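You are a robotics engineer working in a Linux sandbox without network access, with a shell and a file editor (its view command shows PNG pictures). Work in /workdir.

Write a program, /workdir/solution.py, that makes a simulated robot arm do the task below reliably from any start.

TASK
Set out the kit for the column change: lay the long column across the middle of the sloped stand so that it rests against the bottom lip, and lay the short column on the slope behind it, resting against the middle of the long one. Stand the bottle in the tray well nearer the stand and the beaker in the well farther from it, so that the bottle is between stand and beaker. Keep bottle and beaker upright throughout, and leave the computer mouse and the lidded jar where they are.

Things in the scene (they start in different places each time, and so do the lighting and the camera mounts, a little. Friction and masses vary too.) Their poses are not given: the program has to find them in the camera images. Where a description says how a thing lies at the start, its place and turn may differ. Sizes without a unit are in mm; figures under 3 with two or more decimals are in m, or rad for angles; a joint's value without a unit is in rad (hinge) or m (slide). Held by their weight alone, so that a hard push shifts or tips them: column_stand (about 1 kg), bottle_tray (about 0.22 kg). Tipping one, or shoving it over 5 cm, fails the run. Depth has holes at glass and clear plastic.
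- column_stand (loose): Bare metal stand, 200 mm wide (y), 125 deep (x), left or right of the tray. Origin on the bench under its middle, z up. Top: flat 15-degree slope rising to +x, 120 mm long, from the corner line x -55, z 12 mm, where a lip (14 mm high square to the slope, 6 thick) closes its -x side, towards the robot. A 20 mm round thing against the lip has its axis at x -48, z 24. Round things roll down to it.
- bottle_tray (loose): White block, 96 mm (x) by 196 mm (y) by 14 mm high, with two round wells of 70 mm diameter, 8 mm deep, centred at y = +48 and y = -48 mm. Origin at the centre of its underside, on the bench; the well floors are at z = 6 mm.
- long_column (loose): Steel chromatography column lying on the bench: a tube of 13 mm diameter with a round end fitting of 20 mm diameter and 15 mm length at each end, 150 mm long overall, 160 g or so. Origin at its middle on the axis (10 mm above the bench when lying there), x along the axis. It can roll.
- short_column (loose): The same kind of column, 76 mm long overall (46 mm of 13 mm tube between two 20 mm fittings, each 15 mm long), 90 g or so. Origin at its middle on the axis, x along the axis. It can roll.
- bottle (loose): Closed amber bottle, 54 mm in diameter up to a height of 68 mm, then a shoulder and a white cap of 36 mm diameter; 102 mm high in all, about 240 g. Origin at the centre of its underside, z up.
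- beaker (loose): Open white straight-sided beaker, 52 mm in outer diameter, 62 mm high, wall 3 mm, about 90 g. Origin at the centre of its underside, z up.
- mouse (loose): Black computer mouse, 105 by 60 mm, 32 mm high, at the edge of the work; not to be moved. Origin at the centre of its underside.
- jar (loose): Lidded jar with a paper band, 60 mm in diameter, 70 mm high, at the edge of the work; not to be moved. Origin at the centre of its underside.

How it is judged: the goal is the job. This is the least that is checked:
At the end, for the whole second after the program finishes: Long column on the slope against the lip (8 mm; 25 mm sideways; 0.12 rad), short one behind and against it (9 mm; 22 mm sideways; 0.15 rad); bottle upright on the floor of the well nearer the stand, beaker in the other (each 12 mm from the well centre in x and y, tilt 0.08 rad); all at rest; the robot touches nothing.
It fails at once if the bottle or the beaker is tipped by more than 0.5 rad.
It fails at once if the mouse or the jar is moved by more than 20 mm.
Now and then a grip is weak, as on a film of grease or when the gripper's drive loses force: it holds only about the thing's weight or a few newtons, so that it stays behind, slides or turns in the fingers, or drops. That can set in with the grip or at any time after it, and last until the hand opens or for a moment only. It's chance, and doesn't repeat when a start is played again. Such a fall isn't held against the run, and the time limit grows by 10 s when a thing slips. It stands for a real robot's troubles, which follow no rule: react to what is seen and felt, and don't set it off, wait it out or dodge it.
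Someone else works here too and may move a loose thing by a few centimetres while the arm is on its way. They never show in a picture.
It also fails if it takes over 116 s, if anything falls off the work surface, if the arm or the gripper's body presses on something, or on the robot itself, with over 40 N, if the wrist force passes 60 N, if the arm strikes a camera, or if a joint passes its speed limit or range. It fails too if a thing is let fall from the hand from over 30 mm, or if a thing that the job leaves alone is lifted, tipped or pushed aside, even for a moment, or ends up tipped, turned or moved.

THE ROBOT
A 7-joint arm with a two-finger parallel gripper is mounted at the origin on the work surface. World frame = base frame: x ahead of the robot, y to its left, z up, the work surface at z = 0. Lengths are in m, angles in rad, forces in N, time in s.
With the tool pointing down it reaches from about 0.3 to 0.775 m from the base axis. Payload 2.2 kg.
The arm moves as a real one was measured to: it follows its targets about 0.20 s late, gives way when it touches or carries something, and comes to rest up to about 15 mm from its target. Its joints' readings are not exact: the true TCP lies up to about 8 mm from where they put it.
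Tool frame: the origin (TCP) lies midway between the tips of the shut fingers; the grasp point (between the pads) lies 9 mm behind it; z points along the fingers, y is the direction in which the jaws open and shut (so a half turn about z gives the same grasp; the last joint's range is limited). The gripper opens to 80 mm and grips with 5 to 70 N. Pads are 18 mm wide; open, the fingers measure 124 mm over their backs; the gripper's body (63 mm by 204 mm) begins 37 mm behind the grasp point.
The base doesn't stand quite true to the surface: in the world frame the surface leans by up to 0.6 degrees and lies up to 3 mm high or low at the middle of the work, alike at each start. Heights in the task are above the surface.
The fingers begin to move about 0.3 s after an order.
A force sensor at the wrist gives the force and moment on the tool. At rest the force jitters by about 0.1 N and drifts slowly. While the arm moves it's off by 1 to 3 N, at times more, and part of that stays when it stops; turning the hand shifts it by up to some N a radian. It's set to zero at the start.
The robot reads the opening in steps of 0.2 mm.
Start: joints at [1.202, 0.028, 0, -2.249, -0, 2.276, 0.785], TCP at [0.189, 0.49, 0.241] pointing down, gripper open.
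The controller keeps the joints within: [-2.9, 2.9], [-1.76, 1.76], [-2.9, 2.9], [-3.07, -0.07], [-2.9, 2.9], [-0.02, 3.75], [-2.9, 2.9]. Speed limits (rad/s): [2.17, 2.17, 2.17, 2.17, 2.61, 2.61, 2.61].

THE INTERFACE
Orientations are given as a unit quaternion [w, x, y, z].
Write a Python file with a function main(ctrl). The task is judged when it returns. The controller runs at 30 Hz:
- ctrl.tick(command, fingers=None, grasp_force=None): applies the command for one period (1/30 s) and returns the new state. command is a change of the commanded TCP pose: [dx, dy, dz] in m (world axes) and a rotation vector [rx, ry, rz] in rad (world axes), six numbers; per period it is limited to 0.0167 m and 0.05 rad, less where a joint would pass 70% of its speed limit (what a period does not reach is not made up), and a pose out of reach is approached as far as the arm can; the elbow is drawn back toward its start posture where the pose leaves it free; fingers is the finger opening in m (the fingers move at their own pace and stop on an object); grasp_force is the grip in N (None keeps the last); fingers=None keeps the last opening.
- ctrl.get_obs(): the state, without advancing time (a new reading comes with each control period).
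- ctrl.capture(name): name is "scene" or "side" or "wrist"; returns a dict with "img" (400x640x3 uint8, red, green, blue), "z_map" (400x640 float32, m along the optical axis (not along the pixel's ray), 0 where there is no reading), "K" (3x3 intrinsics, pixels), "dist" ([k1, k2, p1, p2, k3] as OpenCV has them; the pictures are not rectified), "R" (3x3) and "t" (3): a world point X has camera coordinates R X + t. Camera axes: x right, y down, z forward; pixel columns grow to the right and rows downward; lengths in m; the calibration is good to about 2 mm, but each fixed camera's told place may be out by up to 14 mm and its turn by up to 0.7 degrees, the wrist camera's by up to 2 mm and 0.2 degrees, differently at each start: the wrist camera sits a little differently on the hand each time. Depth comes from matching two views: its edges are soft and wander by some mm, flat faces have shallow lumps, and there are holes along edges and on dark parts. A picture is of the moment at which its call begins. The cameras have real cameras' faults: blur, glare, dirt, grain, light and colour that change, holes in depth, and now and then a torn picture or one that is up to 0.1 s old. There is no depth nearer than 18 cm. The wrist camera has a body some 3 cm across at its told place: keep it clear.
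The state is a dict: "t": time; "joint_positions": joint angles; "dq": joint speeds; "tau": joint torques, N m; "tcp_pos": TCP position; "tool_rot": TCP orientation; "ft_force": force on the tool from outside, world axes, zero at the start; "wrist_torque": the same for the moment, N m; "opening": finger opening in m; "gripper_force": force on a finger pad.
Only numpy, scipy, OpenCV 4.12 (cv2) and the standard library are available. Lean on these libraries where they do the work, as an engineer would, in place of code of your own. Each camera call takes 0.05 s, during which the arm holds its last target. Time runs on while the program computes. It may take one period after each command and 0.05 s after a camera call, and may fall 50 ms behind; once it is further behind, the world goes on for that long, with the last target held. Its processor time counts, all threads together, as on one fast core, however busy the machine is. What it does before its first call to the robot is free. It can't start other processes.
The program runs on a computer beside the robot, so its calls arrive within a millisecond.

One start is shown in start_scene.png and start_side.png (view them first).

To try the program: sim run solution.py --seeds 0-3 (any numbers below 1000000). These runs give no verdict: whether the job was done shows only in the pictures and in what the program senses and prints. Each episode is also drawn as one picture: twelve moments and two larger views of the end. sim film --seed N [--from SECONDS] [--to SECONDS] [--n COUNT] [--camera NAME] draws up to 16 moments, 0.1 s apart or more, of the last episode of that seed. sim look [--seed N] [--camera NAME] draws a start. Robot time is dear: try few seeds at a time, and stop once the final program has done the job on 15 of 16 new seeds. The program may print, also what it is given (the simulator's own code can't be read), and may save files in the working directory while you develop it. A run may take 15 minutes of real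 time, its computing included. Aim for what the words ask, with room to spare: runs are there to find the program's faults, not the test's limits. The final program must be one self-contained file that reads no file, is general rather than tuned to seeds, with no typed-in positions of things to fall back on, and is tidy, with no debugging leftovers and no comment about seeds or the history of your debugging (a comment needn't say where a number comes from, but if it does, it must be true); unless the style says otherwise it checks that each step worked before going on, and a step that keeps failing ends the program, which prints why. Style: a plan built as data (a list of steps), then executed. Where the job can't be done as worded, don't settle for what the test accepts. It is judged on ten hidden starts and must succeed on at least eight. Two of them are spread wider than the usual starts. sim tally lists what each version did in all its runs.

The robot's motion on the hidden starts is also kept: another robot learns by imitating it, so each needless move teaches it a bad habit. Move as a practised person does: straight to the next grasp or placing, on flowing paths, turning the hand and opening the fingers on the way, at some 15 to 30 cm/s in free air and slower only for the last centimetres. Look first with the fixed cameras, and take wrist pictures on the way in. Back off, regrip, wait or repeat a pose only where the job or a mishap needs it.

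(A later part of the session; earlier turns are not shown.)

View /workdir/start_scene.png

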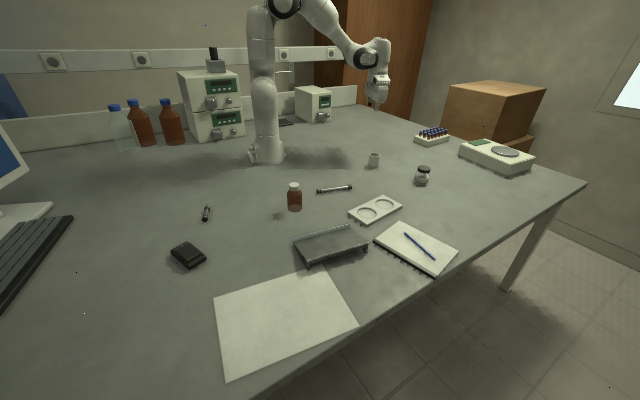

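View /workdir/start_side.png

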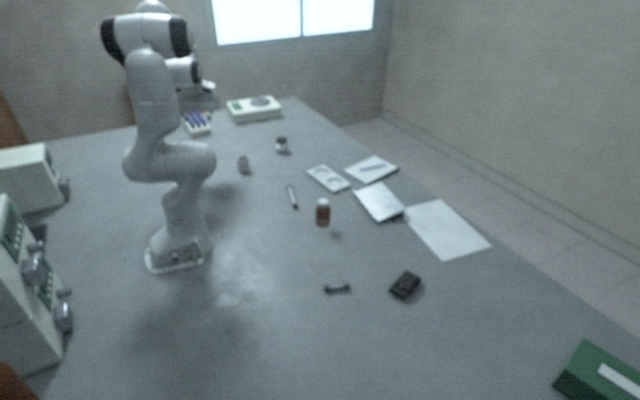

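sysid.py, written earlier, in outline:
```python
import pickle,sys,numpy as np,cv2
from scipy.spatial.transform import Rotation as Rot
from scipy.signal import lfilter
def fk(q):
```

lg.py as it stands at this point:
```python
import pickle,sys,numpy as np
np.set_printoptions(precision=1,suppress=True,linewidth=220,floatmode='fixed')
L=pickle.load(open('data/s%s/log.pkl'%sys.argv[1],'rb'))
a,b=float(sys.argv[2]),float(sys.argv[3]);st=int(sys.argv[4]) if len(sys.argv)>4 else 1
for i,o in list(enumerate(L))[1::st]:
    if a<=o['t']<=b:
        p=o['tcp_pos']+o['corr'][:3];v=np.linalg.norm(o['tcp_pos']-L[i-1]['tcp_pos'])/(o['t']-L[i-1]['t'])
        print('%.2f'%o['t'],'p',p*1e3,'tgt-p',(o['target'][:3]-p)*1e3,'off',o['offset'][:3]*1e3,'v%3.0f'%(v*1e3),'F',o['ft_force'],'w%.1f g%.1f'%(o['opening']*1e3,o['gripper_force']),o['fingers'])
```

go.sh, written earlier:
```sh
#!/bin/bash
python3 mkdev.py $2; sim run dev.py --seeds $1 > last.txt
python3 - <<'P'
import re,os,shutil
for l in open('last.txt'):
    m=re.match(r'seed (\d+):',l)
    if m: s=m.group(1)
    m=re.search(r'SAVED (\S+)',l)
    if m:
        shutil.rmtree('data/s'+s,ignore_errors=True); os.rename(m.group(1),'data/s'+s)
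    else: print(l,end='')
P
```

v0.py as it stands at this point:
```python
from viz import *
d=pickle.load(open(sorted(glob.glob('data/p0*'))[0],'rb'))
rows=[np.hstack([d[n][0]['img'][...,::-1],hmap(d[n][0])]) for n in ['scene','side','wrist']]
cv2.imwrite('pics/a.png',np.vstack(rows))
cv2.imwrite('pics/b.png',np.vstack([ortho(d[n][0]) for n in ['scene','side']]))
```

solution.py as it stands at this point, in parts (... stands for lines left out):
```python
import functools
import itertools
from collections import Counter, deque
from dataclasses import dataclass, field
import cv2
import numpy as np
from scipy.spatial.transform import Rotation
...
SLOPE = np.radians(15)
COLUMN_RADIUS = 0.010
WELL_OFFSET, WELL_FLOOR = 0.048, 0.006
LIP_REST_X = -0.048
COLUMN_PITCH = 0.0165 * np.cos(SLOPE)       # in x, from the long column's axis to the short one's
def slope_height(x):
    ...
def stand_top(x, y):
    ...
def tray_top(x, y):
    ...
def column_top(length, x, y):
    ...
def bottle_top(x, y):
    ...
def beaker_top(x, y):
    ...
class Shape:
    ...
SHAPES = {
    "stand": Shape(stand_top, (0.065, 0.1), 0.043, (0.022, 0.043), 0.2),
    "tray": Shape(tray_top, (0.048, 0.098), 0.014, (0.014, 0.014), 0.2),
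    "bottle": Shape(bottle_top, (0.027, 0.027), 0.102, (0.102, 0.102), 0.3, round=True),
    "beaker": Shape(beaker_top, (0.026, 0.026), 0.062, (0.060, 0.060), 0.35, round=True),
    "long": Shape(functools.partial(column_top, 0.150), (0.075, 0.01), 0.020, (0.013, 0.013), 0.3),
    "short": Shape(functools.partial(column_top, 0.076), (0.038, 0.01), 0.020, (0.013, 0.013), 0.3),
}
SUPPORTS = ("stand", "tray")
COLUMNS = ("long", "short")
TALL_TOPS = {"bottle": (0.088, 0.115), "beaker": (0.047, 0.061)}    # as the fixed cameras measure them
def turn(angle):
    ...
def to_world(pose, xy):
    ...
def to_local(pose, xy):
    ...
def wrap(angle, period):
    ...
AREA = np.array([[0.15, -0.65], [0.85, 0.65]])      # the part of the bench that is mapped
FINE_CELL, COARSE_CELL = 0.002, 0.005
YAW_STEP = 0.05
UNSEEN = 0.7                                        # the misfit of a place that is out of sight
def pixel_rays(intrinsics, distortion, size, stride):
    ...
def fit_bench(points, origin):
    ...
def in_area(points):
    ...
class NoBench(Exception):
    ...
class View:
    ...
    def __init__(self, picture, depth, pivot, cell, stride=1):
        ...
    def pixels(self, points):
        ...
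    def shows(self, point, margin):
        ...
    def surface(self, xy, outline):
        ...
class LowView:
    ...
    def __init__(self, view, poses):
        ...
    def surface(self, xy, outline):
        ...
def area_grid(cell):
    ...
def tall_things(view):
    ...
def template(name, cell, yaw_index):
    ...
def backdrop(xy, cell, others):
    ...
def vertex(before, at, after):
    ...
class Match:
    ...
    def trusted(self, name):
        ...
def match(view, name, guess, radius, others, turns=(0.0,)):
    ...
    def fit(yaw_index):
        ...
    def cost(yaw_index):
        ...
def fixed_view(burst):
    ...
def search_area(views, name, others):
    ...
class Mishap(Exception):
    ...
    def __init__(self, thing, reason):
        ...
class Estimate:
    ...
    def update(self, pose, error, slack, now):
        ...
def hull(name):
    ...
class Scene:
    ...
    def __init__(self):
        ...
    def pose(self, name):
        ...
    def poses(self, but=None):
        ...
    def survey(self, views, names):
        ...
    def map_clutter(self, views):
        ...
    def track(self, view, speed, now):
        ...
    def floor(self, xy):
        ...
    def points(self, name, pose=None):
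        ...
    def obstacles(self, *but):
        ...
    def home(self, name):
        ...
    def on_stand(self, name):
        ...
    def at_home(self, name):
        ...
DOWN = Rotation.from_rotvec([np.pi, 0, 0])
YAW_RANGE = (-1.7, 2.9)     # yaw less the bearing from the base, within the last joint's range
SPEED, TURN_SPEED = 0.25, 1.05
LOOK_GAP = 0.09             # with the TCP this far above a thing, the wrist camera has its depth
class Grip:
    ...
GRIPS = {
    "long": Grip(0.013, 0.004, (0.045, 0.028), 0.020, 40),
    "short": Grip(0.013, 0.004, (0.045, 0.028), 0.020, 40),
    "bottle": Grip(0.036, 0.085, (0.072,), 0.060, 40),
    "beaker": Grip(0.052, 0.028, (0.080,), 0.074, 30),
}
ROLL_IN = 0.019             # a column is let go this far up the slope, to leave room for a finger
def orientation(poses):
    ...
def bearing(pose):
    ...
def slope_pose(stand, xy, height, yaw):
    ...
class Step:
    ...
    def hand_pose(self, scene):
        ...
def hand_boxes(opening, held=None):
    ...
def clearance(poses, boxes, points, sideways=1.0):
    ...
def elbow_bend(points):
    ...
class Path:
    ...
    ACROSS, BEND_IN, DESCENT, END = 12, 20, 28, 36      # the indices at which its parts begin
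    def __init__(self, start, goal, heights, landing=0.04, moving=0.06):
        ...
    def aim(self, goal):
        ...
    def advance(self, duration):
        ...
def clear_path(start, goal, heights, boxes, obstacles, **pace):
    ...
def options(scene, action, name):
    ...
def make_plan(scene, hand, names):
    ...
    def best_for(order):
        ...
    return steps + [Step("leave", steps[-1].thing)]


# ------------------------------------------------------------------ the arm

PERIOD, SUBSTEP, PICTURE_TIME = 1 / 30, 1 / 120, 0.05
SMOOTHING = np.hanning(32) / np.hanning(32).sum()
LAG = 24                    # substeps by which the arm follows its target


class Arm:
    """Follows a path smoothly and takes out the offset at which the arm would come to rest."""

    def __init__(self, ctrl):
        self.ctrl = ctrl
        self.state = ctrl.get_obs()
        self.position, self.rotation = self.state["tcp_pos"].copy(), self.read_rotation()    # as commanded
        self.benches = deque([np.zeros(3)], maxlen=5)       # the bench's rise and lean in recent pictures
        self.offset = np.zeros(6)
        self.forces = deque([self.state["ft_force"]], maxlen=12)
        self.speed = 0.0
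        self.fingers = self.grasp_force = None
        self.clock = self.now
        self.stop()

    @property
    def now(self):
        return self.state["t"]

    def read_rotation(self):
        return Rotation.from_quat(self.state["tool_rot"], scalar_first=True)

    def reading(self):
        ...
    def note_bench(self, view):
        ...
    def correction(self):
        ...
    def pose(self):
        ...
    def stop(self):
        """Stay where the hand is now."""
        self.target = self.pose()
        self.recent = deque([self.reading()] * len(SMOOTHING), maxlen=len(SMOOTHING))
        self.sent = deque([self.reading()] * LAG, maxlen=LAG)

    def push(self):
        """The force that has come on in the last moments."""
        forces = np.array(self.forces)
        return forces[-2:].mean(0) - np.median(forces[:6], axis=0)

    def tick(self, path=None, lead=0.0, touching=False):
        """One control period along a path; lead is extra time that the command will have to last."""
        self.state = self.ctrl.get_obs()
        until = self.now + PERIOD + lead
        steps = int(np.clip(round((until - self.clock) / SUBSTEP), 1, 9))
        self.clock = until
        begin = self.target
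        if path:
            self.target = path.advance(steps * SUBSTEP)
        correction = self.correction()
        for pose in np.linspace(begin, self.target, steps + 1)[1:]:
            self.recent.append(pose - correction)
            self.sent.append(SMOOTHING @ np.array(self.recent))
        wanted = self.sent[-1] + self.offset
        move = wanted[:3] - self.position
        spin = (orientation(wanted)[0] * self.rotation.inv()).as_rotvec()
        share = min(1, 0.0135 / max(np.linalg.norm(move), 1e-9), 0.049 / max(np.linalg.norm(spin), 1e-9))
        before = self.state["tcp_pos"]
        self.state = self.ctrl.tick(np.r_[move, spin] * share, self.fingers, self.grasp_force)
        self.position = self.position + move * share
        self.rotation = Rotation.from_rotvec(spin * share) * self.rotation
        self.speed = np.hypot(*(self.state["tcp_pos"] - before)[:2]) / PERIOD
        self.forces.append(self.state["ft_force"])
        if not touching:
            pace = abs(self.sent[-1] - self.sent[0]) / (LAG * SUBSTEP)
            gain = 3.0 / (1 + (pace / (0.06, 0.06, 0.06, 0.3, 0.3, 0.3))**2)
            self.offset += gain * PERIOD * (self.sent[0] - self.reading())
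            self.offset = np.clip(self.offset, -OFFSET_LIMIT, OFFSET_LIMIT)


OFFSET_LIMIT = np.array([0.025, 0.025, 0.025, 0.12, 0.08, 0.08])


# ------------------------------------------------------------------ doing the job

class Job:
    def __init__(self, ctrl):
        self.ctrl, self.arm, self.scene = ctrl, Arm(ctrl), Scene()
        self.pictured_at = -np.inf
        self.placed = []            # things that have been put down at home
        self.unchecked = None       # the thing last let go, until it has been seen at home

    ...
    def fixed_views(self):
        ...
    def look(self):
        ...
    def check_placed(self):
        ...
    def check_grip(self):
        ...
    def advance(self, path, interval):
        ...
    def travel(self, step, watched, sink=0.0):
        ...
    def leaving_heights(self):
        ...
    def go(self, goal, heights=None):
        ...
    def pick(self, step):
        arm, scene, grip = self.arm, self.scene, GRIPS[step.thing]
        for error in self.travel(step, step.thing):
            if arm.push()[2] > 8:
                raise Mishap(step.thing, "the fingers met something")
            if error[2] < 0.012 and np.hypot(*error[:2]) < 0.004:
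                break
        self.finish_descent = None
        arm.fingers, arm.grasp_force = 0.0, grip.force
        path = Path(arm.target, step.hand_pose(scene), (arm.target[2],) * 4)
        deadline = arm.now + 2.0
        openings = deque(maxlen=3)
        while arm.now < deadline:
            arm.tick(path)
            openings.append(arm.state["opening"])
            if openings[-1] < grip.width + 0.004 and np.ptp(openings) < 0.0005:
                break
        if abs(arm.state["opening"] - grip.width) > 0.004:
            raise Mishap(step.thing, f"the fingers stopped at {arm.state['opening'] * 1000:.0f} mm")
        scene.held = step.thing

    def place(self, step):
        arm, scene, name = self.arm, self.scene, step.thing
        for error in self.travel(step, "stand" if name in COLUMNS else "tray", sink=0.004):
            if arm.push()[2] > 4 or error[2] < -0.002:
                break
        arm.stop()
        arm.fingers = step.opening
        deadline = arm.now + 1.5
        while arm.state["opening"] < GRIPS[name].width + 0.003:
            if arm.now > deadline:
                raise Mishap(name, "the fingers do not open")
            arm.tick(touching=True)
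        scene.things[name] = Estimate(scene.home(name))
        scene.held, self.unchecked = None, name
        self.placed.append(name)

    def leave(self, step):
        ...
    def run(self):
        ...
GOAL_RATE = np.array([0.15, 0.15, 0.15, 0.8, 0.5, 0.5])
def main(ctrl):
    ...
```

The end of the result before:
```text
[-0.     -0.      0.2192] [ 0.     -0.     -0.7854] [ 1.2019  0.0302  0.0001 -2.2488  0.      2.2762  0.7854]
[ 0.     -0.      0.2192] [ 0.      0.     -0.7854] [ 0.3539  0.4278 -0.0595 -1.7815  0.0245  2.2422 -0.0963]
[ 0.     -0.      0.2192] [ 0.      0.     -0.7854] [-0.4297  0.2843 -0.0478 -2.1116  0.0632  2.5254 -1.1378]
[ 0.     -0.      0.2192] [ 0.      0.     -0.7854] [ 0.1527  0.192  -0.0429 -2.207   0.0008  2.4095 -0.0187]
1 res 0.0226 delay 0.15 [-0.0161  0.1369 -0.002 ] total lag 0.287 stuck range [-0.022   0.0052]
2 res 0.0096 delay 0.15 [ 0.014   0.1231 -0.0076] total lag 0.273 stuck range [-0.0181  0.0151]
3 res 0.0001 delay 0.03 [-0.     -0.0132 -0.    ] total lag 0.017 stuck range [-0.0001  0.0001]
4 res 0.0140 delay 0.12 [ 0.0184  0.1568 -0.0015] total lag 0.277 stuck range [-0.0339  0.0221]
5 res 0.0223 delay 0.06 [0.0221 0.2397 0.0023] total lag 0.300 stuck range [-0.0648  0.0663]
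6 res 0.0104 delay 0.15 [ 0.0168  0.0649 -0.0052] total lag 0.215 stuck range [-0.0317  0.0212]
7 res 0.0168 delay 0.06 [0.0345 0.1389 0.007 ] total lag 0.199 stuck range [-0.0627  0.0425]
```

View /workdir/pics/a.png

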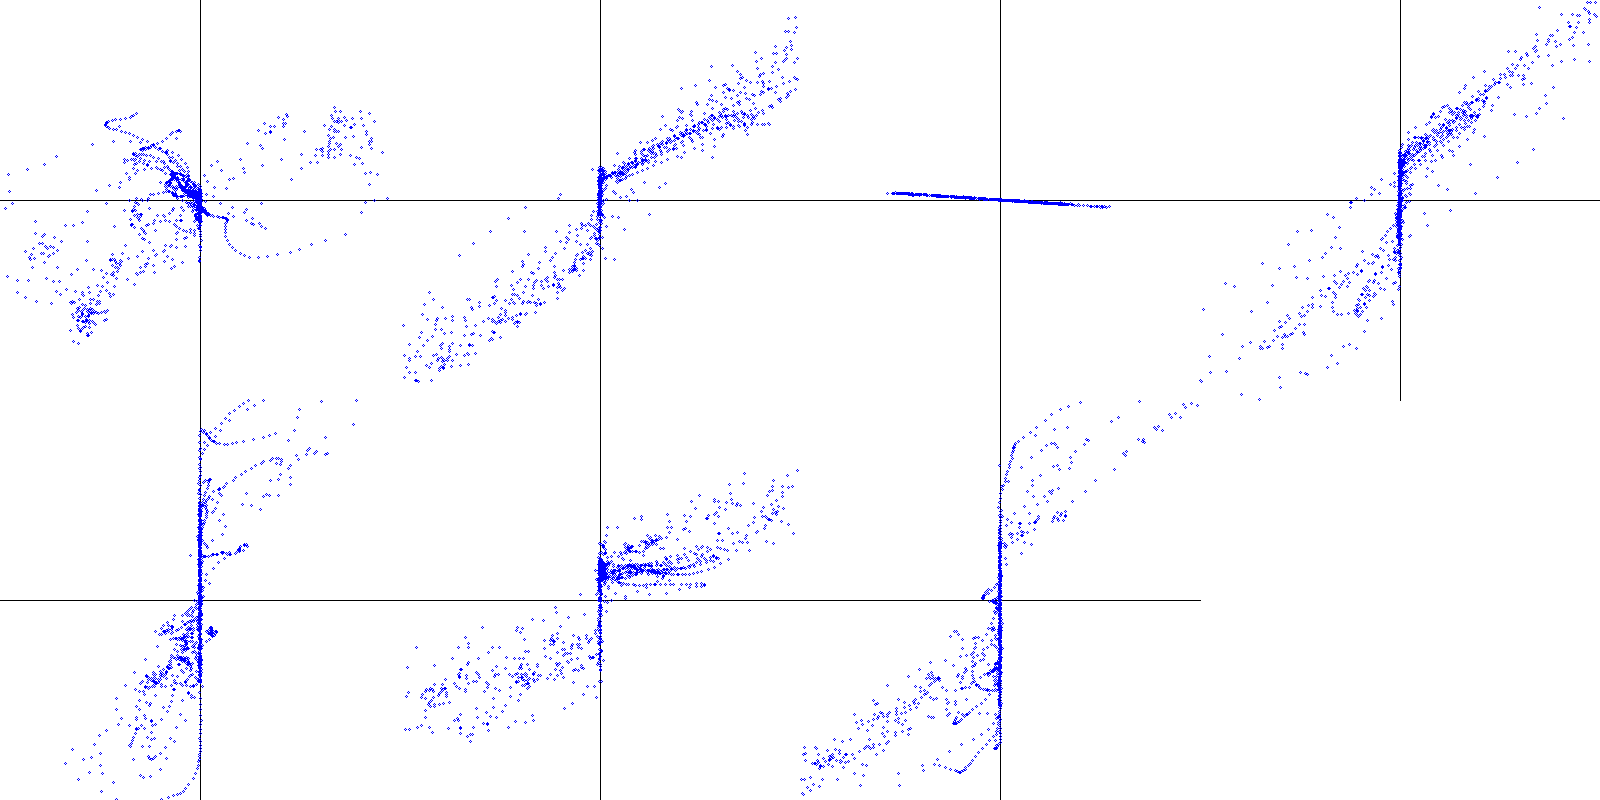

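```bash
cd /workdir; cat > sysid3.py <<'E'
from sysid import *
from scipy.optimize import least_squares
rows=[]
for s in sys.argv[1:]:
    L=pickle.load(open('data/s%s/log.pkl'%s,'rb'))
    t=np.array([o['t'] for o in L]);cp=L[0]['tcp_pos']+np.cumsum([o['cmd'][:3] for o in L],0)
    R=Rot.from_quat(L[0]['tool_rot'],scalar_first=True);Rs=[]
    for o in L: R=Rot.from_rotvec(o['cmd'][3:])*R;Rs.append(R)
    Rs=Rot.concatenate(Rs);Js=[]
    for o in L:
        T,ax,org=fk(o['joint_positions']);Js.append(np.vstack([np.cross(ax,o['tcp_pos']-org).T,ax.T]))
    rows.append((t,cp,Rs,np.array(Js),np.array([o['dq'] for o in L]),np.array([o['tcp_pos'] for o in L]),Rot.from_quat([o['tool_rot'] for o in L],scalar_first=True)))
from scipy.spatial.transform import Slerp
def errs(d):
    out=[]
    for t,cp,Rs,J,dq,p,R in rows:
        tc=(t-1/30+np.r_[t[1:]-1/30,t[-1]])/2;u=np.clip(t-d,tc[0],tc[-1])
        out.append(np.c_[np.array([np.interp(u,tc,cp[:,k]) for k in range(3)]).T-p,(Slerp(tc,Rs)(u)*R.inv()).as_rotvec()])
    return np.vstack(out)
J=np.vstack([r[3] for r in rows]);dq=np.vstack([r[4] for r in rows]);W=np.array([1,1,1,.15,.15,.15])
k=(abs(dq[:,[1,3,5]])>.02).sum(1)>=2
S=np.tanh(dq/.02)
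for d in (.05,.1,.15,.2):
    E=errs(d);print(d,'raw',E[k].std(0))
    A=np.concatenate([J*S[:,None],J*dq[:,None]],2)
    c=np.linalg.lstsq((A*W[:,None])[k].reshape(-1,14),(E*W)[k].ravel(),rcond=None)[0];print('  joint',(A@c-E)[k].std(0),c)
    def model(x):
        Kq=np.diag([40,30,50,25,35,25,10.]);K=Kq+J.transpose(0,2,1)@np.diag([x[14]]*3+[x[15]]*3)@J
        Dm=np.diag(x[7:14])+J.transpose(0,2,1)@np.diag([x[16]]*3+[x[17]]*3)@J
        return (J@np.linalg.solve(K,(S*x[:7])[...,None]+Dm@dq[...,None]))[...,0]
    r=least_squares(lambda x:((model(x)-E)*W)[k].ravel(),[.5]*7+[4]*7+[500,15,30,2],x_scale='jac');print('  phys',(model(r.x)-E)[k].std(0),r.x.round(2))
E
python3 sysid3.py 11 12 | tail -n +5
```

```text
0.05 raw [0.019  0.0199 0.0216 0.0127 0.0223 0.0276]
  joint [0.0049 0.004  0.0083 0.0115 0.0134 0.0081] [0.0053 0.0052 0.0069 0.0089 0.0148 0.0143 0.0178 0.1172 0.1931 0.1209 0.1974 0.1712 0.2326 0.1521]
  phys [0.0035 0.0038 0.0072 0.0071 0.0071 0.0081] [ 0.51  0.29  0.81  0.52  0.58  0.46  0.23  6.13  7.01  6.33  6.41  6.13  4.4   1.5  72.98  1.52  5.12  0.38]
0.1 raw [0.0153 0.0138 0.0165 0.012  0.0184 0.0216]
  joint [0.0041 0.0028 0.006  0.0113 0.0123 0.0071] [0.0034 0.0045 0.005  0.0084 0.0143 0.0152 0.0165 0.0773 0.1518 0.0793 0.1535 0.1111 0.1822 0.1044]
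  phys [0.0023 0.0025 0.0048 0.0075 0.0062 0.0071] [ 0.36  0.25  0.62  0.53  0.53  0.5   0.2   4.26  5.8   4.19  5.18  3.91  3.09  1.01 80.83  0.75  3.45  0.19]
0.15 raw [0.0121 0.008  0.0114 0.0115 0.0152 0.0162]
  joint [0.0039 0.0023 0.0047 0.0113 0.0117 0.0069] [0.0019 0.0038 0.0037 0.0079 0.0139 0.0159 0.0154 0.0359 0.1084 0.0365 0.1083 0.054  0.131  0.0572]
  phys [0.0021 0.0019 0.0033 0.0079 0.0063 0.0069] [ 0.25  0.2   0.47  0.52  0.49  0.54  0.18  2.5   4.53  2.03  3.97  1.93  1.74  0.54 85.22  0.37  0.52  0.12]
0.2 raw [0.0094 0.0038 0.0065 0.0112 0.0129 0.012 ]
  joint [0.0041 0.0022 0.0043 0.0111 0.0113 0.0071] [ 0.0015  0.0028  0.0032  0.0074  0.0134  0.016   0.0147 -0.011   0.0621 -0.0099  0.0599  0.0011  0.0779  0.0082]
  phys [0.0026 0.0019 0.0028 0.0081 0.0067 0.007 ] [ 0.21  0.14  0.42  0.51  0.47  0.55  0.17  0.42  3.18 -0.39  2.67  0.09  0.37  0.05 88.81  0.27 -3.12  0.1 ]
```

```bash
cd /workdir; python3 - <<'E'
s=open('solution.py').read()
s=s.replace('''LAG = 24                    # substeps by which the arm follows its target

''','''LAG = 24                    # substeps by which the arm follows its target
OFFSET_LIMIT = np.array([0.025, 0.025, 0.025, 0.12, 0.08, 0.08])

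# Denavit-Hartenberg figures (a, d, alpha in quarter turns) of the seven joints.
LINKS = [(0, 0.333, 0), (0, 0, -1), (0, 0.316, 1), (0.0825, 0, 1), (-0.0825, 0.384, -1), (0, 0, 1), (0.088, 0, 1)]
# Measured on the moving arm: the angle by which friction holds each joint back, and its lag beyond LAG.
JOINT_PLAY = np.array([0, 0.004, 0, 0.008, 0.008, 0.015, 0.014])
JOINT_DRAG = np.array([0, 0.05, 0, 0.05, 0, 0.06, 0])


def jacobian(joints, tcp):
    frame, columns = np.eye(4), []
    for (a, d, quarter), angle in zip(LINKS, joints):
        c, s, ca, sa = np.cos(angle), np.sin(angle), 1 - abs(quarter), quarter
        frame = frame @ [[c, -s, 0, a], [s * ca, c * ca, -sa, -d * sa], [s * sa, c * sa, ca, d * ca], [0, 0, 0, 1]]
        columns.append(np.r_[np.cross(frame[:3, 2], tcp - frame[:3, 3]), frame[:3, 2]])
    return np.transpose(columns)

''').replace('''

OFFSET_LIMIT = np.array([0.025, 0.025, 0.025, 0.12, 0.08, 0.08])


# ---''','''

# ---''')
s=s.replace('''        wanted = self.sent[-1] + self.offset
''','''        wanted = self.sent[-1] + self.offset
        wanted = wanted + self.against_friction(wanted - self.wanted, (self.sent[-1] - self.sent[-5]) / PERIOD)
        self.wanted = self.sent[-1] + self.offset
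''')
s=s.replace('''    def tick(self, path=None''','''    def against_friction(self, change, velocity):
        """How far to aim past a pose so that friction leaves the hand on it."""
        matrix = jacobian(self.state["joint_positions"], self.state["tcp_pos"])[[0, 1, 2, 5, 3, 4]]
        inverse = np.linalg.pinv(matrix * (1, 1, 0, 1, 1, 1, 1), rcond=0.01)
        self.play = np.clip(self.play + inverse @ change / 0.004, -1, 1)
        return matrix @ (JOINT_PLAY * self.play + JOINT_DRAG * (inverse @ velocity))

    def tick(self, path=None''')
s=s.replace('''        self.offset = np.zeros(6)
''','''        self.offset = np.zeros(6)
        self.play = np.zeros(7)                             # the side of its friction that each joint is on
''').replace('''maxlen=LAG)
''','''maxlen=LAG)
        self.wanted = self.reading() + self.offset
''')
s=s.replace("gain = 3.0 /","gain = 2.2 /")
s=s.replace('''            if arm.push()[2] > 4 or error[2] < -0.002:
                break
        arm.stop()
        arm.fingers = step.opening
        deadline = arm.now + 1.5
        while arm.state["opening"] < GRIPS[name].width + 0.003:
            if arm.now > deadline:
                raise Mishap(name, "the fingers do not open")
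            arm.tick(touching=True)
''','''            if arm.push()[2] > 4 or error[2] < 0.0015:
                break
        arm.fingers = step.opening
        deadline = arm.now + 1.5
        while arm.state["opening"] < GRIPS[name].width + 0.001:
            if arm.now > deadline:
                raise Mishap(name, "the fingers do not open")
            arm.tick(touching=True)
''').replace("sink=0.004","sink=0.002")
s=s.replace("if error[2] < 0.012 and np.hypot(*error[:2]) < 0.004","if error[2] < 0.014 and np.hypot(*error[:2]) < 0.005")
open('solution.py','w').write(s)
E
cat > trk.py <<'E'
import pickle,sys,numpy as np,cv2
sys.path.insert(0,'.')
from scipy.spatial.transform import Rotation as Rot
from solution import orientation
im=np.full((400*len(sys.argv[1:]),1700,3),255,'u1')
for r,s in enumerate(sys.argv[1:]):
    L=pickle.load(open('data/s%s/log.pkl'%s,'rb'))
    t=np.array([o['t'] for o in L]);S=np.array([o['sent'] for o in L]);p=np.array([o['tcp_pos'] for o in L])
    ref=np.array([np.interp(t-.2,t,S[:,k]) for k in range(6)]).T;e=ref[:,:3]-p
    a=np.arctan2(p[:,1],p[:,0]);rad=e[:,0]*np.cos(a)+e[:,1]*np.sin(a);tan=-e[:,0]*np.sin(a)+e[:,1]*np.cos(a)
    er=(orientation(ref)*Rot.from_quat([o['tool_rot'] for o in L],scalar_first=True).inv()).as_rotvec()
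    v=np.r_[0,np.linalg.norm(np.diff(p,axis=0),axis=1)/np.diff(t)];k=1700/t[-1];o=400*r
    for y in (100,50,150,390,390-150): cv2.line(im,(0,o+y),(1700,o+y),(200,200,200))
    for x in range(0,int(t[-1]),2): cv2.putText(im,str(x),(int(x*k),o+200),0,.4,(0,0,0))
    for y,c in ((100-rad*1e4,(0,0,255)),(100-tan*1e4,(0,160,0)),(100-e[:,2]*1e4,(255,0,0)),(390-v*500,(0,0,0)),(390-p[:,2]*700,(255,0,255)),(390-np.hypot(er[:,0],er[:,1])*2000,(0,160,255))):
        cv2.polylines(im,[np.c_[t*k,o+y].astype(np.int32)],False,c,1,cv2.LINE_AA)
cv2.imwrite('pics/a.png',im)
E
mv data/s12 data/sold; ./go.sh 13-14; python3 trk.py old 13 14
```

View /workdir/pics/a.png

```text
seed 13: ran (22.78 s, 0.45 s of it while the program computed)
  peaks (forces smoothed over 0.04 s; joint_speed as a share of its limit): {'wrist_N': 13.01, 'joint_speed': 0.43}; upsets: ['long_column was moved 32 mm at 2.4 s']
  printed:
    {'stand': [0.621, -0.194, -0.103], 'tray': [0.584, 0.221, -0.206], 'bottle': [0.26600000262260437, 0.3310000002384186, 0.0], 'beaker': [0.3230000138282776, -0.3959999978542328, 0.0], 'long': [0.428, 0.149, 1.296], 'short': [0.485, -0.07, 1.2]}
    0.88 Step(action='pick', thing='bottle', yaw=np.float64(1.3646774288751229), skew=0, opening=0.072)
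    3.80 Step(action='place', thing='bottle', yaw=np.float64(1.3646774288751229), skew=0, opening=0.06)
    6.97 Step(action='pick', thing='long', yaw=np.float64(1.2962806534355615), skew=0, opening=0.045)
    10.27 Step(action='place', thing='long', yaw=np.float64(1.467927349237581), skew=0, opening=0.02)
    13.92 Step(action='pick', thing='short', yaw=np.float64(1.1997901928145376), skew=0, opening=0.045)
    17.08 Step(action='place', thing='short', yaw=np.float64(1.467927349237581), skew=0, opening=0.02)
    Stopped: stand: is out of reach
seed 14: ran (35.87 s, 0.42 s of it while the program computed)
  peaks (forces smoothed over 0.04 s; joint_speed as a share of its limit): {'wrist_N': 5.2, 'joint_speed': 0.4}
  printed:
    {'stand': [0.67, -0.118, 0.163], 'tray': [0.617, 0.271, 0.086], 'bottle': [0.4169999957084656, -0.16599999368190765, 0.0], 'beaker': [0.3100000023841858, -0.37299999594688416, 0.0], 'long': [0.436, 0.126, -1.492], 'short': [0.378, 0.378, 0.841]}
    0.92 Step(action='pick', thing='long', yaw=np.float64(1.649600672580556), skew=0, opening=0.045)
    4.88 Step(action='place', thing='long', yaw=np.float64(1.7337395180566044), skew=0, opening=0.02)
    8.38 Step(action='pick', thing='beaker', yaw=np.float64(1.1329475451825106), skew=0, opening=0.08)
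    12.68 Step(action='place', thing='beaker', yaw=np.float64(0.8711481573833613), skew=0, opening=0.074)
    18.00 Step(action='pick', thing='short', yaw=np.float64(0.8413070445091297), skew=0, opening=0.045)
    21.67 Step(action='place', thing='short', yaw=np.float64(1.7337395180566044), skew=0, opening=0.02)
    26.15 Step(action='pick', thing='bottle', yaw=np.float64(1.6565463207808095), skew=0, opening=0.072)
    29.83 Step(action='place', thing='bottle', yaw=np.float64(1.6565463207808095), skew=0, opening=0.06)
    33.40 Step(action='leave', thing='bottle', yaw=0.0, skew=0.0, opening=0.0)
    {'long': [0.0016, 0.0008], 'short': [0.0023, 0.0001], 'bottle': [0.0028, -0.0008], 'beaker': [0.0001, 0.0006]}
seed 13 drawn, picture: /workdir/pics/film_27_13.png
seed 14 drawn, picture: /workdir/pics/film_27_14.png
2 run
```

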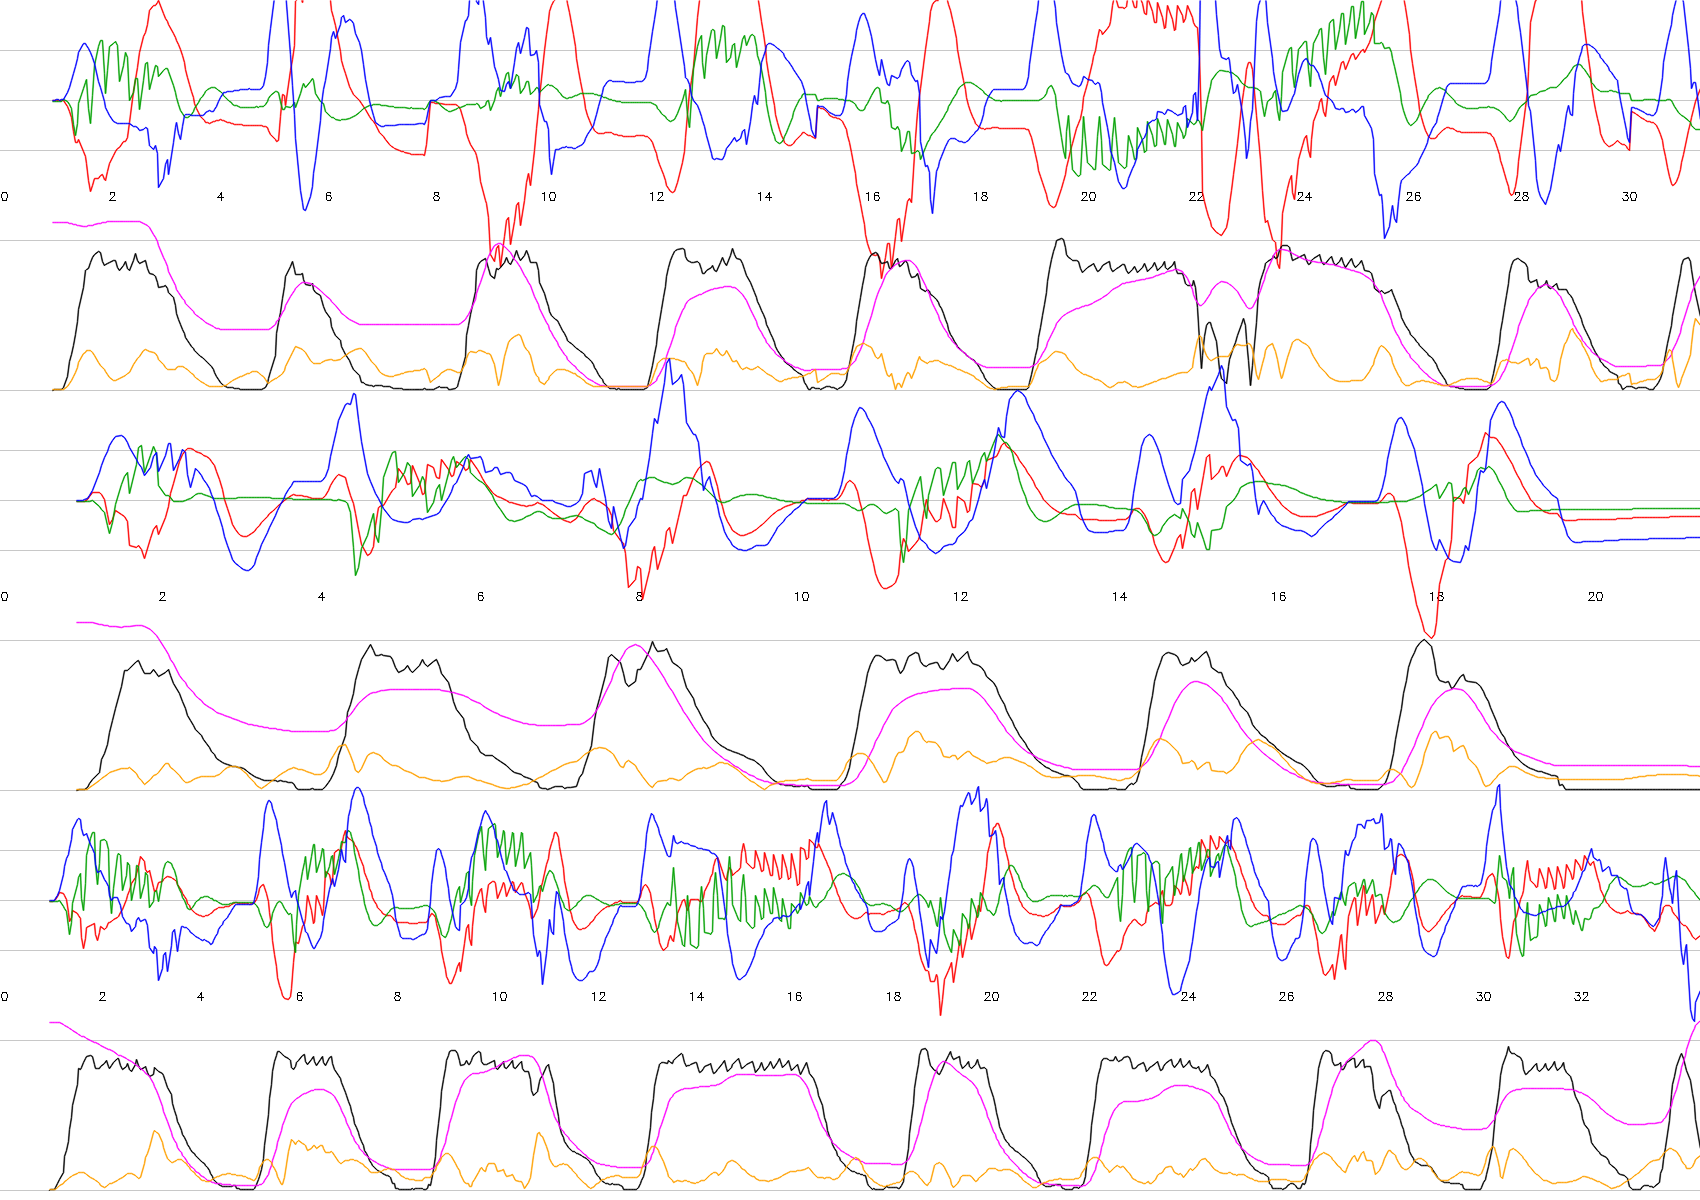

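```bash
cd /workdir; python3 lg.py old 21.6 22.7; echo; python3 lg.py 13 18.7 21.5 2; sim tally
```

```text
21.61 p [621.8 228.0 165.3] tgt-p [38.0 78.4 -6.7] off [ 4.4  0.4 -1.1] v240 F [-0.9 -3.0 -1.4] w51.7 g30.0 0.0
21.69 p [629.1 247.4 167.3] tgt-p [ 33.8  67.9 -19.1] off [ 4.8  0.5 -1.2] v250 F [-1.2 -2.0 -1.0] w51.7 g30.0 0.0
21.73 p [632.1 255.4 168.0] tgt-p [ 31.3  61.3 -26.9] off [ 5.1  0.5 -1.3] v257 F [-0.6 -0.8  0.2] w51.7 g30.0 0.0
21.76 p [634.8 263.0 168.2] tgt-p [ 28.7  54.0 -34.0] off [ 5.4  0.5 -1.4] v244 F [-1.7 -0.9 -1.3] w51.7 g30.0 0.0
21.79 p [637.4 270.4 168.1] tgt-p [ 26.1  46.6 -45.2] off [ 5.8  0.5 -1.4] v234 F [-1.6 -1.2  1.5] w51.7 g30.0 0.0
21.88 p [644.2 288.5 165.5] tgt-p [ 19.6  28.8 -52.9] off [ 6.3  0.6 -1.5] v233 F [-0.5  1.3  1.4] w51.7 g30.0 0.0
21.91 p [646.8 295.1 163.1] tgt-p [ 17.0  22.1 -55.7] off [ 6.9  0.6 -1.5] v227 F [1.4 1.8 0.7] w51.7 g30.0 0.0
21.94 p [649.1 301.0 159.8] tgt-p [ 14.8  16.2 -57.5] off [ 7.6  0.6 -1.5] v214 F [1.3 1.5 3.3] w51.7 g30.0 0.0
21.98 p [651.1 306.1 155.5] tgt-p [ 12.7  11.1 -61.4] off [ 8.3  0.7 -1.6] v208 F [-0.3  4.1  3.1] w51.7 g30.0 0.0
22.06 p [654.6 313.9 140.4] tgt-p [-3.5 -7.9 15.1] off [ 9.4  1.2 -1.6] v208 F [2.0 2.1 0.2] w51.7 g30.0 0.074
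22.09 p [655.3 315.3 133.2] tgt-p [-4.2 -9.2 22.2] off [ 9.4  1.2 -1.6] v220 F [ 0.5  2.5 -1.6] w51.7 g30.0 0.074
22.12 p [655.9 315.9 126.4] tgt-p [-4.8 -9.8 29.0] off [ 9.4  1.2 -1.6] v205 F [-0.4  2.1 -3.0] w51.7 g30.0 0.074
22.16 p [656.3 315.8 120.9] tgt-p [-5.2 -9.7 34.5] off [ 9.4  1.2 -1.6] v165 F [-1.2  1.6 -3.6] w51.7 g30.0 0.074
22.19 p [656.6 315.1 117.7] tgt-p [-5.5 -9.0 37.7] off [ 9.4  1.2 -1.6] v 98 F [-1.1  1.1 -4.5] w51.7 g30.0 0.074
22.23 p [657.0 313.9 117.0] tgt-p [-5.9 -7.8 38.4] off [ 9.4  1.2 -1.6] v 44 F [-1.8 -0.3 -3.9] w51.7 g30.0 0.074
22.26 p [658.2 312.8 118.8] tgt-p [-7.1 -6.7 36.7] off [ 9.4  1.2 -1.6] v 69 F [ 0.3 -0.2 -2.6] w51.7 g30.0 0.074
22.29 p [659.6 312.0 122.0] tgt-p [-8.4 -5.9 33.5] off [ 9.4  1.2 -1.6] v107 F [-0.2  0.6 -2.6] w51.7 g30.0 0.074
22.32 p [660.8 311.2 126.0] tgt-p [-9.7 -5.1 29.5] off [ 9.4  1.2 -1.6] v129 F [-0.7 -0.8 -0.8] w51.7 g30.0 0.074
22.36 p [661.9 310.5 130.3] tgt-p [-10.8  -4.4  25.1] off [ 9.4  1.2 -1.6] v136 F [-0.4 -0.9  1.1] w52.9 g0.0 0.074
22.39 p [662.7 310.0 134.7] tgt-p [-11.6  -3.9  20.7] off [ 9.4  1.2 -1.6] v135 F [-0.6  0.2  0.4] w55.0 g0.0 0.074
22.43 p [663.4 309.7 138.9] tgt-p [-12.3  -3.6  11.3] off [ 9.4  1.2 -1.6] v126 F [-0.1  0.1  0.7] w57.8 g0.0 0.045
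22.51 p [664.3 309.3 146.9] tgt-p [-13.2  -3.2  -1.9] off [8.1 0.8 0.0] v 97 F [-0.5  0.2  0.4] w65.7 g0.0 0.045
22.54 p [664.4 309.2 148.9] tgt-p [-13.3  -3.1  -6.9] off [6.8 0.5 0.9] v 61 F [-0.1  0.1  0.4] w68.9 g0.0 0.045
22.57 p [664.5 309.1 150.3] tgt-p [-13.4  -3.0 -12.4] off [5.5 0.2 1.5] v 41 F [-0.6 -0.5  0.3] w71.5 g0.0 0.045
22.61 p [664.6 309.1 151.1] tgt-p [-13.5  -3.0 -21.9] off [ 4.1 -0.1  1.9] v 24 F [-0.1 -0.1  0.8] w72.7 g0.0 0.045
22.69 p [663.9 308.8 150.3] tgt-p [-12.8  -2.8 -32.0] off [ 2.8 -0.4  2.2] v 12 F [-0.2  0.7  0.5] w73.9 g0.0 0.045

18.72 p [ 609.0 -190.4   93.3] tgt-p [ 11.1  -2.9 -31.8] off [-2.2  0.3 -3.5] v187 F [-0.1 -1.4 -2.8] w12.1 g40.0 0.0
18.78 p [ 610.9 -192.1   82.2] tgt-p [  9.2  -1.2 -26.2] off [-1.2  0.4 -3.4] v164 F [-0.2 -2.0 -1.4] w12.1 g40.0 0.0
18.85 p [ 612.5 -192.6   72.7] tgt-p [  7.7  -0.7 -21.6] off [-0.2  0.6 -3.1] v138 F [-0.7 -2.3 -2.6] w12.1 g40.0 0.0
18.92 p [ 614.0 -192.4   64.9] tgt-p [  6.2  -0.9 -18.1] off [ 0.7  0.6 -2.8] v114 F [-1.1 -1.5 -3.4] w12.1 g40.0 0.0
18.98 p [ 615.5 -191.9   58.5] tgt-p [  4.7  -1.4 -15.5] off [ 1.5  0.5 -2.3] v 95 F [-0.9 -2.5 -3.2] w12.1 g40.0 0.0
19.05 p [ 616.9 -191.6   53.2] tgt-p [  3.3  -1.8 -13.8] off [ 2.1  0.3 -1.9] v 77 F [-0.6 -1.3 -2.0] w12.1 g40.0 0.0
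19.12 p [ 618.1 -191.5   49.0] tgt-p [  2.1  -1.8 -12.6] off [ 2.5  0.1 -1.4] v 63 F [-0.6 -0.1 -2.1] w12.1 g40.0 0.0
19.18 p [ 619.2 -191.8   45.5] tgt-p [  1.0  -1.5 -11.8] off [ 2.8 -0.2 -1.0] v 53 F [-1.3 -0.2 -1.8] w12.1 g40.0 0.0
19.25 p [ 620.1 -192.1   42.5] tgt-p [  0.1  -1.2 -11.2] off [ 2.9 -0.4 -0.6] v 46 F [-1.3 -0.6 -1.4] w12.1 g40.0 0.0
19.32 p [ 620.7 -192.4   39.7] tgt-p [ -0.6  -0.9 -10.6] off [ 2.9 -0.6 -0.3] v 41 F [-0.8 -1.2 -0.7] w12.1 g40.0 0.0
19.38 p [ 621.2 -192.5   37.2] tgt-p [ -1.1  -0.8 -10.0] off [ 2.8 -0.7 -0.1] v 38 F [-0.3  0.2 -1.3] w12.1 g40.0 0.0
19.45 p [ 621.5 -192.7   34.9] tgt-p [-1.4 -0.7 -9.1] off [ 2.6 -0.8  0.1] v 35 F [-1.3 -0.7 -2.0] w12.1 g40.0 0.0
19.52 p [ 621.7 -192.7   32.8] tgt-p [-1.5 -0.6 -7.0] off [ 2.4 -0.9  0.2] v 31 F [-1.3 -1.1 -1.8] w12.1 g40.0 0.0
19.58 p [ 621.8 -192.8   30.8] tgt-p [-1.6 -0.5 -5.0] off [ 2.2 -1.0  0.2] v 29 F [-1.2 -0.7 -1.8] w12.1 g40.0 0.0
19.65 p [ 622.0 -192.9   29.9] tgt-p [-1.9 -0.4 -4.1] off [ 2.0 -1.1  0.2] v  9 F [-2.3 -0.5  1.4] w12.1 g40.0 0.0
19.72 p [ 622.4 -193.0   30.1] tgt-p [-2.2 -0.3 -4.3] off [ 1.7 -1.1 -0.0] v  2 F [-2.7 -0.6  0.6] w12.1 g40.0 0.0
19.78 p [ 622.4 -193.0   30.1] tgt-p [-2.2 -0.3 -4.3] off [ 1.3 -1.2 -0.5] v  0 F [-2.0 -0.6  0.4] w12.1 g40.0 0.0
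19.85 p [ 622.3 -193.0   30.0] tgt-p [-2.2 -0.3 -4.2] off [ 1.0 -1.2 -1.1] v  1 F [-1.9 -0.7  0.9] w12.1 g40.0 0.0
19.92 p [ 622.3 -193.0   30.0] tgt-p [-2.2 -0.3 -4.2] off [ 0.7 -1.2 -1.7] v  0 F [-2.2 -0.6  1.3] w12.1 g40.0 0.0
19.98 p [ 622.3 -193.0   30.0] tgt-p [-2.2 -0.3 -4.2] off [ 0.4 -1.3 -2.3] v  1 F [-2.1 -0.3  1.9] w12.1 g40.0 0.0
20.05 p [ 622.3 -193.0   29.9] tgt-p [-2.2 -0.3 -4.1] off [ 0.1 -1.3 -3.0] v  1 F [-2.5 -0.3  2.5] w12.1 g40.0 0.0
20.12 p [ 622.3 -193.0   29.9] tgt-p [-2.1 -0.3 -4.1] off [-0.3 -1.4 -3.6] v  1 F [-2.5 -0.5  2.9] w12.1 g40.0 0.0
20.18 p [ 622.3 -193.0   29.9] tgt-p [-2.1 -0.3 -4.1] off [-0.6 -1.4 -4.2] v  0 F [-2.7 -0.4  3.7] w12.1 g40.0 0.0
20.25 p [ 622.3 -193.0   29.9] tgt-p [-2.1 -0.3 -4.1] off [-0.9 -1.5 -4.8] v  0 F [-3.0 -0.4  4.3] w12.1 g40.0 0.0
20.32 p [ 622.3 -193.0   29.8] tgt-p [-2.1 -0.3 -4.1] off [-1.2 -1.5 -5.4] v  1 F [-2.9 -0.3  4.6] w12.1 g40.0 0.0
20.38 p [ 622.2 -193.0   29.8] tgt-p [-2.1 -0.3 -4.0] off [-1.5 -1.6 -6.0] v  1 F [-2.5 -0.2  5.2] w12.1 g40.0 0.0
20.45 p [ 622.2 -193.0   29.8] tgt-p [-2.0 -0.3 -4.0] off [-1.8 -1.6 -6.5] v  1 F [-2.3 -0.3  5.6] w12.1 g40.0 0.0
20.52 p [ 622.2 -193.0   29.8] tgt-p [-2.0 -0.3 -4.0] off [-2.1 -1.6 -7.1] v  1 F [-1.9 -0.1  6.1] w12.1 g40.0 0.0
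20.58 p [ 622.1 -193.0   29.7] tgt-p [-2.0 -0.3 -3.9] off [-2.4 -1.7 -7.7] v  1 F [-1.6 -0.0  6.1] w12.1 g40.0 0.0
20.65 p [ 622.1 -193.0   29.7] tgt-p [-2.0 -0.3 -3.9] off [-2.7 -1.7 -8.3] v  1 F [-1.6  0.2  6.6] w12.1 g40.0 0.0
20.72 p [ 622.1 -193.0   29.7] tgt-p [-1.9 -0.3 -3.9] off [-3.0 -1.8 -8.9] v  1 F [-1.5  0.2  7.0] w12.1 g40.0 0.0
20.78 p [ 622.1 -193.0   29.7] tgt-p [-1.9 -0.3 -3.9] off [-3.3 -1.8 -9.4] v  0 F [-1.5  0.3  7.3] w12.1 g40.0 0.0
20.85 p [ 622.1 -193.0   29.7] tgt-p [-1.9 -0.3 -3.9] off [ -3.5  -1.9 -10.0] v  0 F [-1.7  0.3  7.6] w12.1 g40.0 0.0
20.92 p [ 622.1 -193.0   29.7] tgt-p [-1.9 -0.3 -3.9] off [ -3.8  -1.9 -10.6] v  1 F [-1.6  0.3  7.7] w12.1 g40.0 0.0
20.98 p [ 622.1 -193.0   29.7] tgt-p [-1.9 -0.3 -3.9] off [ -4.1  -2.0 -11.1] v  0 F [-1.4  0.2  8.0] w12.1 g40.0 0.0
21.05 p [ 622.0 -193.0   29.6] tgt-p [-1.9 -0.3 -3.8] off [ -4.4  -2.0 -11.7] v  1 F [-1.8  0.2  8.3] w12.1 g40.0 0.0
21.12 p [ 622.0 -193.0   29.6] tgt-p [-1.9 -0.3 -3.8] off [ -4.7  -2.1 -12.3] v  0 F [-1.6  0.1  8.6] w12.1 g40.0 0.0
21.18 p [ 622.0 -193.0   29.6] tgt-p [-1.9 -0.3 -3.8] off [ -4.9  -2.1 -12.8] v  0 F [-1.5  0.2  8.8] w12.1 g40.0 0.0
21.25 p [ 622.0 -193.0   29.6] tgt-p [-1.9 -0.3 -3.8] off [ -5.2  -2.2 -13.4] v  0 F [-1.5  0.4  9.2] w12.1 g40.0 0.0
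21.32 p [ 622.0 -193.0   29.6] tgt-p [-1.8 -0.3 -3.8] off [ -5.5  -2.2 -14.0] v  0 F [-1.6  0.6  9.7] w12.1 g40.0 0.0
21.38 p [ 622.0 -193.0   29.6] tgt-p [-1.8 -0.3 -3.8] off [ -5.8  -2.3 -14.5] v  1 F [-2.1  0.5 10.3] w12.1 g40.0 0.0
version 1, probe0.py: 1 runs, on seeds 0; peak wrist force 0 N, highest fall 0 mm, largest shift of a thing to be left alone 0 mm
version 2, probe1.py: 3 runs, on seeds 1-3; peak wrist force 1 N, highest fall 0 mm, largest shift of a thing to be left alone 0 mm
version 3, probe1.py: 3 runs, on seeds 4-6; peak wrist force 1 N, highest fall 0 mm, largest shift of a thing to be left alone 0 mm
version 4, probe2.py: 16 runs, on seeds 10-25; peak wrist force 0 N, highest fall 0 mm, largest shift of a thing to be left alone 0 mm
version 5, dev.py: 2 runs, on seeds 11-12; peak wrist force 10 N, highest fall 72 mm, largest shift of a thing to be left alone 0 mm
version 6, dev.py: 2 runs, on seeds 13-14; peak wrist force 13 N, highest fall 0 mm, largest shift of a thing to be left alone 0 mm
The program as it stands hasn't run.
```

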